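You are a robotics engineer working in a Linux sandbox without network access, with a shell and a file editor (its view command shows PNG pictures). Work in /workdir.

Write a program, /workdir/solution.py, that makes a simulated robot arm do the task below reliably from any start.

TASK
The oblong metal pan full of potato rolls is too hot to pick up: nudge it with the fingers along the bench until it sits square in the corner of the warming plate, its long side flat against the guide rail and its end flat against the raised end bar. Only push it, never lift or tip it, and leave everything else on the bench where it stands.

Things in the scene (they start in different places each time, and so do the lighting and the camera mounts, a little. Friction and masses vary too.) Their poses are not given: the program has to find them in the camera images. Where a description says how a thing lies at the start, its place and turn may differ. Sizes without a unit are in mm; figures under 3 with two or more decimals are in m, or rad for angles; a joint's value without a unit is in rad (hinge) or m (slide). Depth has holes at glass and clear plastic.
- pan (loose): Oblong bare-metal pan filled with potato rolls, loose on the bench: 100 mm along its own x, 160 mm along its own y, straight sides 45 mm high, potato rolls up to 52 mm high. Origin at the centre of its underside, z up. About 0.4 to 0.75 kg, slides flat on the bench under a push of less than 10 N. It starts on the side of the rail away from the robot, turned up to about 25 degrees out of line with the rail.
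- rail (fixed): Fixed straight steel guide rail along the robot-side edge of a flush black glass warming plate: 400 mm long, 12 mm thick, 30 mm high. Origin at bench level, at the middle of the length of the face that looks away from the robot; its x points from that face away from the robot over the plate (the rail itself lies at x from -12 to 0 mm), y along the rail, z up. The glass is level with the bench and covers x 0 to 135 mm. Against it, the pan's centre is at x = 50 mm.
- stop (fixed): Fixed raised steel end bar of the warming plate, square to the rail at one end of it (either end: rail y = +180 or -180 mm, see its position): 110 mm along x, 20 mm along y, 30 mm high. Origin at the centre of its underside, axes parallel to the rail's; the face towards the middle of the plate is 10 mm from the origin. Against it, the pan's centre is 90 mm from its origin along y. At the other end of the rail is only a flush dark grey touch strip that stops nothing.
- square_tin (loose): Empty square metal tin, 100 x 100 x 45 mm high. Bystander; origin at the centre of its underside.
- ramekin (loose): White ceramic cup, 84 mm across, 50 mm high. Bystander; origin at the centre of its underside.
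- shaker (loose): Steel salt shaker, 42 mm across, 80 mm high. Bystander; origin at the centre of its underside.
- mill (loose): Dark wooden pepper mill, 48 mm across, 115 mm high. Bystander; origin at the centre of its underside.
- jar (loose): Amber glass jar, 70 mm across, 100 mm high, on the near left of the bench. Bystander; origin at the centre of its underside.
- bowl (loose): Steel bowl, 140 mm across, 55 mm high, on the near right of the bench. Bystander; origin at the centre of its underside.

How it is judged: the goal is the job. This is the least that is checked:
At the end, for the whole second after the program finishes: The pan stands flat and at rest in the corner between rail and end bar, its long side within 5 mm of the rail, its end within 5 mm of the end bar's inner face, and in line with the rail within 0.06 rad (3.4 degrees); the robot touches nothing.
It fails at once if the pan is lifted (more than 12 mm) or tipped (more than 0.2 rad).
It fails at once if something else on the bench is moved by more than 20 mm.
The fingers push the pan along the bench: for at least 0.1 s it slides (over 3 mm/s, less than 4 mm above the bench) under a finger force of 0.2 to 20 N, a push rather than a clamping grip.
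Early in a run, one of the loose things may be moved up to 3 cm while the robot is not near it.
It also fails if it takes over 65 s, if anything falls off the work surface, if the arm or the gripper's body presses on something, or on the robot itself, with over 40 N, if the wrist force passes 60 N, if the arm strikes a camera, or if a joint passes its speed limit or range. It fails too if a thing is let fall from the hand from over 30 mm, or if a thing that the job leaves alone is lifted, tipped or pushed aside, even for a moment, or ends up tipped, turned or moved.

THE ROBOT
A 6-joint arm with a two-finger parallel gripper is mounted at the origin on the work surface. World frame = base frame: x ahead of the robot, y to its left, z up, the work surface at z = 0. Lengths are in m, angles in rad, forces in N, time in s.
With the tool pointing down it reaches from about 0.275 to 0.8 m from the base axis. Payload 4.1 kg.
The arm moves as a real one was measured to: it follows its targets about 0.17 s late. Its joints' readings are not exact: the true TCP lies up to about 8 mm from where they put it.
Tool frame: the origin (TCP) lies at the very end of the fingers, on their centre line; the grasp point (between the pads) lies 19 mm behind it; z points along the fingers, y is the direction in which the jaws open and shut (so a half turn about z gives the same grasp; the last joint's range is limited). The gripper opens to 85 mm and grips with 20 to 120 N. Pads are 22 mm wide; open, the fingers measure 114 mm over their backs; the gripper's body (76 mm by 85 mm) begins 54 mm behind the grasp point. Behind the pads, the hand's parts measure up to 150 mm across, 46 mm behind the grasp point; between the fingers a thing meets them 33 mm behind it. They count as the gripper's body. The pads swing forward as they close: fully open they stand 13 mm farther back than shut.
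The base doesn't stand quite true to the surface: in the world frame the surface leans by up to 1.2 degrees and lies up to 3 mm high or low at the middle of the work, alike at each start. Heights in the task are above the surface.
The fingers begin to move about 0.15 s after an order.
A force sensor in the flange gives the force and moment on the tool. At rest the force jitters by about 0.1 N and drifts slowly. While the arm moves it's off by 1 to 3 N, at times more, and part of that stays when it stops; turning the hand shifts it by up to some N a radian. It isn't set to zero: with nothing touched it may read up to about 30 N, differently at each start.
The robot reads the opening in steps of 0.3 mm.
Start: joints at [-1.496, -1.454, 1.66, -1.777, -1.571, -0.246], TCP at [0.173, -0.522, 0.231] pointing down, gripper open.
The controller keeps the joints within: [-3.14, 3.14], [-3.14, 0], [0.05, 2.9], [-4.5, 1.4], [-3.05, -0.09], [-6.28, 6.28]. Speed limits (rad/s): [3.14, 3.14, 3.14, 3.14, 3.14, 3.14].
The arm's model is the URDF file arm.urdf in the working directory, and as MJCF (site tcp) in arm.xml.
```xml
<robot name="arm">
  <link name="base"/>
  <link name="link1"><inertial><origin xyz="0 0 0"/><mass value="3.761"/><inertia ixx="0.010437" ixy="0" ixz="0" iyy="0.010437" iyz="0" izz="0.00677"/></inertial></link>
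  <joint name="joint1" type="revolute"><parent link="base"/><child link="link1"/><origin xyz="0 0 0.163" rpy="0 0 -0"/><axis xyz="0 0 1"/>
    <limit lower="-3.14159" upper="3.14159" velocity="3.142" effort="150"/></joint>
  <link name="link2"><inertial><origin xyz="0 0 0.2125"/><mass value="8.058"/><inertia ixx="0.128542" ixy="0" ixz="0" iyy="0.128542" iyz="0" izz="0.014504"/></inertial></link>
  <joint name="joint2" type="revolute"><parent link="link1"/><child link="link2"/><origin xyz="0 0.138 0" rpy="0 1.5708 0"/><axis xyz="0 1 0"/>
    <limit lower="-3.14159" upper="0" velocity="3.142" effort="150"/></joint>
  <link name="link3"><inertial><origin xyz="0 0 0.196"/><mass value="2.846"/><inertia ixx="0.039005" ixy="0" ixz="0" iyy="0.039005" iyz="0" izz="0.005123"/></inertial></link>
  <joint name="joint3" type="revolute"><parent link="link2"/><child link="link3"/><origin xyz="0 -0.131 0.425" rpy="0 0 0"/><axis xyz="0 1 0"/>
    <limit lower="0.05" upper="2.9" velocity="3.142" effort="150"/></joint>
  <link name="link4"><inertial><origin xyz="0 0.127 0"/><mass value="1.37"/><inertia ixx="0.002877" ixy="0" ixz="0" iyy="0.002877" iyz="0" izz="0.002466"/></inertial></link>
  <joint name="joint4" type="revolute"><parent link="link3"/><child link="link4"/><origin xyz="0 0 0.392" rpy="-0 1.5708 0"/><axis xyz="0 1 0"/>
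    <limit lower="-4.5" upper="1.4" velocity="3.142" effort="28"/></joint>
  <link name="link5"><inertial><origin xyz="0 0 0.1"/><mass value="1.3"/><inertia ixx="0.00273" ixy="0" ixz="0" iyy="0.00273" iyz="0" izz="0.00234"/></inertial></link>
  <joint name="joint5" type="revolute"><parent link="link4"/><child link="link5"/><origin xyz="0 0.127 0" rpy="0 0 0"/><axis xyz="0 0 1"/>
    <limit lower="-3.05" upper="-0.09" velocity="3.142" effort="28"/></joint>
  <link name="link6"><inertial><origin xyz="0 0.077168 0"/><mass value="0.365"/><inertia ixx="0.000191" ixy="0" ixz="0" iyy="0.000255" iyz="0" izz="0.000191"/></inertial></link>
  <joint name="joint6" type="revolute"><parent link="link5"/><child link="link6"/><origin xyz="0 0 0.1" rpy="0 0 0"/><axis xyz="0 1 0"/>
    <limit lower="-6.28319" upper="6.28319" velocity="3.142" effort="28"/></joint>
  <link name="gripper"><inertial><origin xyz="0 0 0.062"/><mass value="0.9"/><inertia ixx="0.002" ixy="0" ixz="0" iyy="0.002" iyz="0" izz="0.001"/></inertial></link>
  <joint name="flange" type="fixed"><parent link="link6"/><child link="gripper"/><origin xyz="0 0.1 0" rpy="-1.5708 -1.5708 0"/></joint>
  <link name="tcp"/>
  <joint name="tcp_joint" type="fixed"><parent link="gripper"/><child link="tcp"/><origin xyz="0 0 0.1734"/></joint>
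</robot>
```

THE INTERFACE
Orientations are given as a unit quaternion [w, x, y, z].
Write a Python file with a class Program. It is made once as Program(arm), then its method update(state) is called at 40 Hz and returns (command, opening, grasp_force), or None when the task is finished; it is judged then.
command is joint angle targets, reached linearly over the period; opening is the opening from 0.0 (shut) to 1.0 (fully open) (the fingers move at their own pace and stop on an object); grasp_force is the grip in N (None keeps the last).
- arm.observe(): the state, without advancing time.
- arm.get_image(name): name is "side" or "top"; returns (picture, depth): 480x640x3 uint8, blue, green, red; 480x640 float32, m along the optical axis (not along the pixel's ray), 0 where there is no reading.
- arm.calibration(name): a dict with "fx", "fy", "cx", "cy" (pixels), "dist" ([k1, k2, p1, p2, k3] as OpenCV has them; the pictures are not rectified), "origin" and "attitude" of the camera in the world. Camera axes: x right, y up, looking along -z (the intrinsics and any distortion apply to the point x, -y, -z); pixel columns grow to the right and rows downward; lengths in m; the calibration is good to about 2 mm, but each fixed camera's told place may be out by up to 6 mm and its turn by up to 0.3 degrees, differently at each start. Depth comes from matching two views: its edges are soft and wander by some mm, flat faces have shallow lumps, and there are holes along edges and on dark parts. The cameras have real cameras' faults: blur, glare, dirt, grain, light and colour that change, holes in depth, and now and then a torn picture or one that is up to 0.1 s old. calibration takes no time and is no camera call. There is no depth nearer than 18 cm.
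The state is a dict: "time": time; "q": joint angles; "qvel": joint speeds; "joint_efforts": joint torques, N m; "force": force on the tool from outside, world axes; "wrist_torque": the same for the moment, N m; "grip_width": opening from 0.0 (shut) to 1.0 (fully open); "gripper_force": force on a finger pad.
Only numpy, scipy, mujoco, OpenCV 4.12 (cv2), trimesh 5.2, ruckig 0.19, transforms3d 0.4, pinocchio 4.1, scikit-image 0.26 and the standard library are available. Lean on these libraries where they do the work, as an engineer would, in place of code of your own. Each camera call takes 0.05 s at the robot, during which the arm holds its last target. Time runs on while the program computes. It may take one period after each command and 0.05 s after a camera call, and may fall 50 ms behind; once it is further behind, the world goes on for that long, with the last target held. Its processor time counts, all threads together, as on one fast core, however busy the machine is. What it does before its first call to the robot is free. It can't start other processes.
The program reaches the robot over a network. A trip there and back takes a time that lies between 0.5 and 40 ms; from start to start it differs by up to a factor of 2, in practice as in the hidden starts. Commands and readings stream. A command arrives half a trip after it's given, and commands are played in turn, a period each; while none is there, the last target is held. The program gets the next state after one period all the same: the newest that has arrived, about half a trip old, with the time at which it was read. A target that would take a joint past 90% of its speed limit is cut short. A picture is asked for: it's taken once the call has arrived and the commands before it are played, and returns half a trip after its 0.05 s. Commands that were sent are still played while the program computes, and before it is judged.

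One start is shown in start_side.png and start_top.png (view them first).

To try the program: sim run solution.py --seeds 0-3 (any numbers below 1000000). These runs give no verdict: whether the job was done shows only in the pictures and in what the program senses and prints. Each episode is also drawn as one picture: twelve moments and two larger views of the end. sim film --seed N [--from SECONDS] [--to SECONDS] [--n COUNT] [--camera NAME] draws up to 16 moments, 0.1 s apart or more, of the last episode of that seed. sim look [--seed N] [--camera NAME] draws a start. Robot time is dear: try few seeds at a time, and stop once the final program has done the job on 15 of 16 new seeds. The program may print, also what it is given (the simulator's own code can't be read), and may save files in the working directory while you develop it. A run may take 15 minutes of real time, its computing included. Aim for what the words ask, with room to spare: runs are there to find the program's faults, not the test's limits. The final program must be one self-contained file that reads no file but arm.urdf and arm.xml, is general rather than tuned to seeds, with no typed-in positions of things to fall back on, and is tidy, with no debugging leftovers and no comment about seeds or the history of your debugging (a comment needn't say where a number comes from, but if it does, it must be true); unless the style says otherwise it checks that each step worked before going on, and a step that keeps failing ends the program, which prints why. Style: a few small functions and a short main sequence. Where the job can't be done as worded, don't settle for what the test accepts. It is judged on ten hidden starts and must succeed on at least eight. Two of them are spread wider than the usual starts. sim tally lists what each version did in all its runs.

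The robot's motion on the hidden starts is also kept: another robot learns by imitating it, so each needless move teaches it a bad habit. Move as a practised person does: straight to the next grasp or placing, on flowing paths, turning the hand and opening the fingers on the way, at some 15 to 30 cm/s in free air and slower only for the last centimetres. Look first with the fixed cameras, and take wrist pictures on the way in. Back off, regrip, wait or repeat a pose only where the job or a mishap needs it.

View /workdir/start_side.png

View /workdir/start_top.png

```bash
cd /workdir; ls -la; cat arm.xml; sim --help; nproc
```

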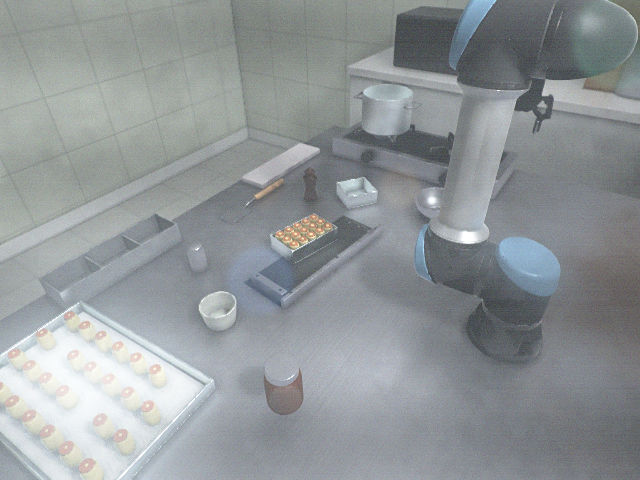

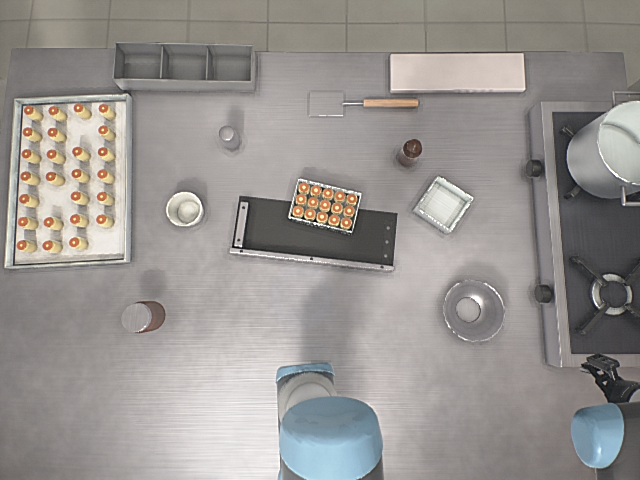

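```text
total 952
drwxr-xr-x  3 agent agent   4096 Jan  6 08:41 .
drwxr-xr-x 23 root  root    4096 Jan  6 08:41 ..
-rw-r--r--  1 agent agent   2853 Jan  1  1970 arm.urdf
-rw-r--r--  1 agent agent   1908 Jan  1  1970 arm.xml
drwxr-xr-x  2 agent agent   4096 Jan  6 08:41 pics
-rw-r--r--  1 agent agent 556167 Jan  1  1970 start_side.png
-rw-r--r--  1 agent agent 393304 Jan  1  1970 start_top.png
<mujoco model="arm">
  <compiler angle="radian" eulerseq="XYZ"/>
  <worldbody>
    <body name="link1" pos="0 0 0.163" euler="0 0 -0">
      <joint name="joint1" axis="0 0 1" range="-3.14159 3.14159" armature="2.92"/>
      <inertial pos="0 0 0" mass="3.761" fullinertia="0.010437 0.010437 0.00677 0 0 0"/>
      <body name="link2" pos="0 0.138 0" euler="0 1.5708 0">
        <joint name="joint2" axis="0 1 0" range="-3.14159 0" armature="2.92"/>
        <inertial pos="0 0 0.2125" mass="8.058" fullinertia="0.128542 0.128542 0.014504 0 0 0"/>
        <body name="link3" pos="0 -0.131 0.425" euler="0 0 0">
          <joint name="joint3" axis="0 1 0" range="0.05 2.9" armature="2.59"/>
          <inertial pos="0 0 0.196" mass="2.846" fullinertia="0.039005 0.039005 0.005123 0 0 0"/>
          <body name="link4" pos="0 0 0.392" euler="-0 1.5708 0">
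            <joint name="joint4" axis="0 1 0" range="-4.5 1.4" armature="0.302"/>
            <inertial pos="0 0.127 0" mass="1.37" fullinertia="0.002877 0.002877 0.002466 0 0 0"/>
            <body name="link5" pos="0 0.127 0" euler="0 0 0">
              <joint name="joint5" axis="0 0 1" range="-3.05 -0.09" armature="0.297"/>
              <inertial pos="0 0 0.1" mass="1.3" fullinertia="0.00273 0.00273 0.00234 0 0 0"/>
              <body name="link6" pos="0 0 0.1" euler="0 0 0">
                <joint name="joint6" axis="0 1 0" range="-6.28319 6.28319" armature="0.292"/>
                <inertial pos="0 0.077168 0" mass="0.365" fullinertia="0.000191 0.000255 0.000191 0 0 0"/>
                <body name="gripper" pos="0 0.1 0" euler="-1.5708 -1.5708 0">
                  <inertial pos="0 0 0.062" mass="0.9" diaginertia="0.002 0.002 0.001"/>
                  <site name="tcp" pos="0 0 0.1734"/>
                </body>
              </body>
            </body>
          </body>
        </body>
      </body>
    </body>
  </worldbody>
</mujoco>usage: sim [-h] {run,look,film,tally} ...

positional arguments:
  {run,look,film,tally}

options:
  -h, --help            show this help message and exit
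4
```

```bash
cd /workdir; sim run --help; sim look --help; sim film --help; mkdir -p data; cat > probe.py <<'E'
import numpy as np, pickle, time, os
class Program:
    def __init__(s, arm):
        s.arm=arm
    def update(s, st):
        d={'st':st}
        for n in ('top','side'):
            d[n]=[s.arm.get_image(n) for _ in range(3)]
            d[n+'_cal']=s.arm.calibration(n)
        k=len(os.listdir('/workdir/data'))
        pickle.dump(d,open(f'/workdir/data/p{k}_{time.time_ns()}.pkl','wb'))
        print(k,st,d['top_cal'],d['side_cal'])
        return None
E
sim run probe.py --seeds 0-7; ls data pics
```

```text
usage: sim run [-h] [--seeds SEEDS] [--film] program

positional arguments:
  program

options:
  -h, --help     show this help message and exit
  --seeds SEEDS
  --film
usage: sim look [-h] [--seed SEED] [--camera CAMERA]

options:
  -h, --help       show this help message and exit
  --seed SEED
  --camera CAMERA
usage: sim film [-h] [--seed SEED] [--from START] [--to STOP] [--n N]
                [--camera CAMERA]

options:
  -h, --help       show this help message and exit
  --seed SEED
  --from START
  --to STOP
  --n N
  --camera CAMERA
seed 0: ran (1.75 s)
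  peaks (forces smoothed over 0.04 s; joint_speed as a share of its limit): {'wrist_N': 0.02, 'joint_speed': 0.0}
  printed:
    2 {'time': 0.0, 'q': array([-1.496112, -1.4535  ,  1.660008, -1.777296, -1.5708  , -0.24612 ]), 'qvel': array([ 8.71443502e-04, -5.32551115e-04, -1.85693228e-03, -1.10626597e-04,
           -1.61496042e-03, -4.49210080e-05]), 'joint_efforts': array([-2.00528473e-01, -2.74576254e+01, -2.27151316e+01, -2.53411811e+00,
           -1.80731528e-04,  3.61694303e-03]), 'force': array([  6.01079852,  11.40806561, -19.09927943]), 'wrist_torque': array([ 0.3756787 , -0.02296127,  0.1050692 ]), 'gripper_force': 0.0, 'grip_width': 1.0010772833723653} {'fx': 478.3, 'fy': 478.3, 'cx': 323.5, 'cy': 212.7, 'dist': array([ 0.16, -0.22,  0.  ,  0.  ,  0.  ]), 'origin': array([ 0.31902951, -0.04047638,  1.19589635]), 'attitude': array([ 0.70777788,  0.06703184, -0.05497303, -0.70109569])} {'fx': 427.825, 'fy': 427.825, 'cx': 319.84, 'cy': 239.305, 'dist': array([0., 0., 0., 0., 0.]), 'origin': array([-0.04198595,  0.72531429,  0.76387308]), 'attitude': array([-0.27989244, -0.14303219,  0.41472893,  0.85393321])}
seed 1: ran (1.72 s)
  peaks (forces smoothed over 0.04 s; joint_speed as a share of its limit): {'wrist_N': 0.02, 'joint_speed': 0.0}
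  printed:
    3 {'time': 0.0, 'q': array([-1.4961  , -1.4535  ,  1.659996, -1.777308, -1.5708  , -0.246096]), 'qvel': array([-0.00035913,  0.00033492, -0.00159447,  0.00055593,  0.00180935,
            0.00150778]), 'joint_efforts': array([-1.98557424e-01, -2.74695443e+01, -2.27106330e+01, -2.53276828e+00,
            9.86329885e-03,  8.44547562e-03]), 'force': array([  1.65887588, -10.97880323,  -4.92779089]), 'wrist_torque': array([ 0.02874691, -0.00355272,  0.02557555]), 'gripper_force': 0.0, 'grip_width': 1.0010772833723653} {'fx': 478.3, 'fy': 478.3, 'cx': 323.5, 'cy': 212.7, 'dist': array([ 0.16, -0.22,  0.  ,  0.  ,  0.  ]), 'origin': array([ 0.3183229 , -0.01949909,  1.17813643]), 'attitude': array([ 0.7095797 ,  0.05994253, -0.06574841, -0.69898547])} {'fx': 427.825, 'fy': 427.825, 'cx': 319.84, 'cy': 239.305, 'dist': array([0., 0., 0., 0., 0.]), 'origin': array([-0.02552336,  0.72282016,  0.75959234]), 'attitude': array([-0.27107342, -0.13706867,  0.41678871,  0.85674883])}
seed 2: ran (1.72 s)
  peaks (forces smoothed over 0.04 s; joint_speed as a share of its limit): {'wrist_N': 0.02, 'joint_speed': 0.0}
  printed:
    1 {'time': 0.0, 'q': array([-1.496088, -1.4535  ,  1.660008, -1.777296, -1.570812, -0.246096]), 'qvel': array([-0.00058105, -0.00077612,  0.00105674,  0.00127204,  0.00094709,
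           -0.00135341]), 'joint_efforts': array([-2.00495821e-01, -2.74775563e+01, -2.27154868e+01, -2.53429931e+00,
            6.44018109e-04, -6.56612511e-03]), 'force': array([ -0.45070544,  -4.09879035, -16.4179394 ]), 'wrist_torque': array([ 0.08792173, -0.24837429,  0.06035475]), 'gripper_force': 0.0, 'grip_width': 1.0010772833723653} {'fx': 478.3, 'fy': 478.3, 'cx': 323.5, 'cy': 212.7, 'dist': array([ 0.16, -0.22,  0.  ,  0.  ,  0.  ]), 'origin': array([ 0.31614556, -0.04817471,  1.17890899]), 'attitude': array([-0.70361877, -0.07752519,  0.04425187,  0.7049484 ])} {'fx': 427.825, 'fy': 427.825, 'cx': 319.84, 'cy': 239.305, 'dist': array([0., 0., 0., 0., 0.]), 'origin': array([-0.0404938 ,  0.73359177,  0.76795211]), 'attitude': array([-0.29030864, -0.14027828,  0.42076826,  0.84793689])}
seed 3: ran (1.72 s)
  peaks (forces smoothed over 0.04 s; joint_speed as a share of its limit): {'wrist_N': 0.02, 'joint_speed': 0.0}
  printed:
    0 {'time': 0.0, 'q': array([-1.4961  , -1.4535  ,  1.659996, -1.777296, -1.570788, -0.246096]), 'qvel': array([-0.0008741 ,  0.00091035,  0.00011987,  0.00162628, -0.00048271,
           -0.00093552]), 'joint_efforts': array([-2.08103270e-01, -2.74910174e+01, -2.27175345e+01, -2.52410200e+00,
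            4.93316589e-03, -1.32224643e-03]), 'force': array([5.4160344 , 0.05714858, 0.65994899]), 'wrist_torque': array([-0.00870866, -0.06963631,  0.04688461]), 'gripper_force': 0.0, 'grip_width': 1.0010772833723653} {'fx': 478.3, 'fy': 478.3, 'cx': 323.5, 'cy': 212.7, 'dist': array([ 0.16, -0.22,  0.  ,  0.  ,  0.  ]), 'origin': array([ 0.3451718 , -0.05224132,  1.21164842]), 'attitude': array([ 0.71021947,  0.05453179, -0.03910655, -0.70077476])} {'fx': 427.825, 'fy': 427.825, 'cx': 319.84, 'cy': 239.305, 'dist': array([0., 0., 0., 0., 0.]), 'origin': array([-0.02459522,  0.73594188,  0.75678255]), 'attitude': array([-0.28440454, -0.13421727,  0.41190488,  0.85523924])}
seed 4: ran (1.67 s)
  peaks (forces smoothed over 0.04 s; joint_speed as a share of its limit): {'wrist_N': 0.02, 'joint_speed': 0.0}
  printed:
    5 {'time': 0.0, 'q': array([-1.4961  , -1.4535  ,  1.660008, -1.777296, -1.5708  , -0.246096]), 'qvel': array([-0.00021291,  0.00044261, -0.00058104, -0.00016433, -0.0009525 ,
            0.00037838]), 'joint_efforts': array([-2.02080963e-01, -2.74846087e+01, -2.27175752e+01, -2.53069483e+00,
           -7.48466555e-03, -4.99266184e-03]), 'force': array([-13.56879774,  -1.20666442,  -4.06308788]), 'wrist_torque': array([-0.06510049,  0.37200777,  0.11535672]), 'gripper_force': 0.0, 'grip_width': 1.0010772833723653} {'fx': 478.3, 'fy': 478.3, 'cx': 323.5, 'cy': 212.7, 'dist': array([ 0.16, -0.22,  0.  ,  0.  ,  0.  ]), 'origin': array([ 0.33509922, -0.04906949,  1.20136643]), 'attitude': array([-0.6941931 , -0.06762865,  0.05410667,  0.71455915])} {'fx': 427.825, 'fy': 427.825, 'cx': 319.84, 'cy': 239.305, 'dist': array([0., 0., 0., 0., 0.]), 'origin': array([-0.04899265,  0.73433169,  0.75797696]), 'attitude': array([-0.28129639, -0.14862368,  0.41533849,  0.85221903])}
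seed 5: ran (1.7 s)
  peaks (forces smoothed over 0.04 s; joint_speed as a share of its limit): {'wrist_N': 0.02, 'joint_speed': 0.0}
  printed:
    4 {'time': 0.0, 'q': array([-1.4961  , -1.4535  ,  1.660008, -1.777308, -1.5708  , -0.246108]), 'qvel': array([ 4.65128575e-04,  1.89928718e-03, -9.42441260e-04, -9.58287143e-04,
            4.17278668e-04, -7.29002635e-05]), 'joint_efforts': array([-2.01181900e-01, -2.75012675e+01, -2.27266792e+01, -2.52650549e+00,
           -9.92418960e-03,  4.21285302e-03]), 'force': array([  2.55034828, -13.39626605,  -2.64114356]), 'wrist_torque': array([-0.91208223, -0.09364559, -0.41130601]), 'gripper_force': 0.0, 'grip_width': 1.0010772833723653} {'fx': 478.3, 'fy': 478.3, 'cx': 323.5, 'cy': 212.7, 'dist': array([ 0.16, -0.22,  0.  ,  0.  ,  0.  ]), 'origin': array([ 0.3222777 , -0.04097199,  1.2092354 ]), 'attitude': array([-0.70197936, -0.06149246,  0.05400857,  0.70747914])} {'fx': 427.825, 'fy': 427.825, 'cx': 319.84, 'cy': 239.305, 'dist': array([0., 0., 0., 0., 0.]), 'origin': array([-0.03550975,  0.72206756,  0.77790625]), 'attitude': array([-0.27156126, -0.14247031,  0.40935522,  0.85929331])}
seed 6: ran (1.73 s)
  peaks (forces smoothed over 0.04 s; joint_speed as a share of its limit): {'wrist_N': 0.02, 'joint_speed': 0.0}
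  printed:
    7 {'time': 0.0, 'q': array([-1.496112, -1.4535  ,  1.659996, -1.777308, -1.570812, -0.246096]), 'qvel': array([-9.80417748e-04,  1.55547165e-03,  5.62183387e-05, -3.04834302e-04,
           -7.01266626e-04,  5.11135837e-04]), 'joint_efforts': array([-2.04907343e-01, -2.74855680e+01, -2.27160882e+01, -2.52217700e+00,
            9.34282265e-03,  4.04558865e-03]), 'force': array([-5.89525104, 15.2272067 ,  1.68310265]), 'wrist_torque': array([ 0.46776936,  0.22486692, -0.43307943]), 'gripper_force': 0.0, 'grip_width': 1.0010772833723653} {'fx': 478.3, 'fy': 478.3, 'cx': 323.5, 'cy': 212.7, 'dist': array([ 0.16, -0.22,  0.  ,  0.  ,  0.  ]), 'origin': array([ 0.31396552, -0.0355144 ,  1.17607135]), 'attitude': array([ 0.71014812,  0.06941341, -0.06631714, -0.6974765 ])} {'fx': 427.825, 'fy': 427.825, 'cx': 319.84, 'cy': 239.305, 'dist': array([0., 0., 0., 0., 0.]), 'origin': array([-0.04050564,  0.749259  ,  0.75082081]), 'attitude': array([-0.28123929, -0.14380487,  0.41720468,  0.85215308])}
seed 7: ran (1.69 s)
  peaks (forces smoothed over 0.04 s; joint_speed as a share of its limit): {'wrist_N': 0.02, 'joint_speed': 0.0}
  printed:
    6 {'time': 0.0, 'q': array([-1.4961  , -1.4535  ,  1.659996, -1.777308, -1.5708  , -0.246108]), 'qvel': array([-7.28027466e-04,  8.84474358e-05,  1.91448267e-05,  7.90251640e-04,
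            1.34438833e-03, -1.07354965e-03]), 'joint_efforts': array([-2.02316977e-01, -2.74753202e+01, -2.27234554e+01, -2.51350875e+00,
           -6.32057309e-03, -1.26591874e-02]), 'force': array([  3.20927394, -10.68568337,   1.1660305 ]), 'wrist_torque': array([-0.24942885, -0.08891639, -0.10395175]), 'gripper_force': 0.0, 'grip_width': 1.0010772833723653} {'fx': 478.3, 'fy': 478.3, 'cx': 323.5, 'cy': 212.7, 'dist': array([ 0.16, -0.22,  0.  ,  0.  ,  0.  ]), 'origin': array([ 0.30321605, -0.04043485,  1.18631599]), 'attitude': array([ 0.71313092,  0.07826119, -0.05649464, -0.69435425])} {'fx': 427.825, 'fy': 427.825, 'cx': 319.84, 'cy': 239.305, 'dist': array([0., 0., 0., 0., 0.]), 'origin': array([-0.04936933,  0.71949149,  0.75764244]), 'attitude': array([-0.27539542, -0.14871937,  0.40826085,  0.85753309])}
8 run
data:
p0_1799225066771908698.pkl
p1_1799225066899966351.pkl
p2_1799225066992180734.pkl
p3_1799225067197834032.pkl
p4_1799225071473342844.pkl
p5_1799225071932975911.pkl
p6_1799225071938327076.pkl
p7_1799225071960587718.pkl

pics:
```

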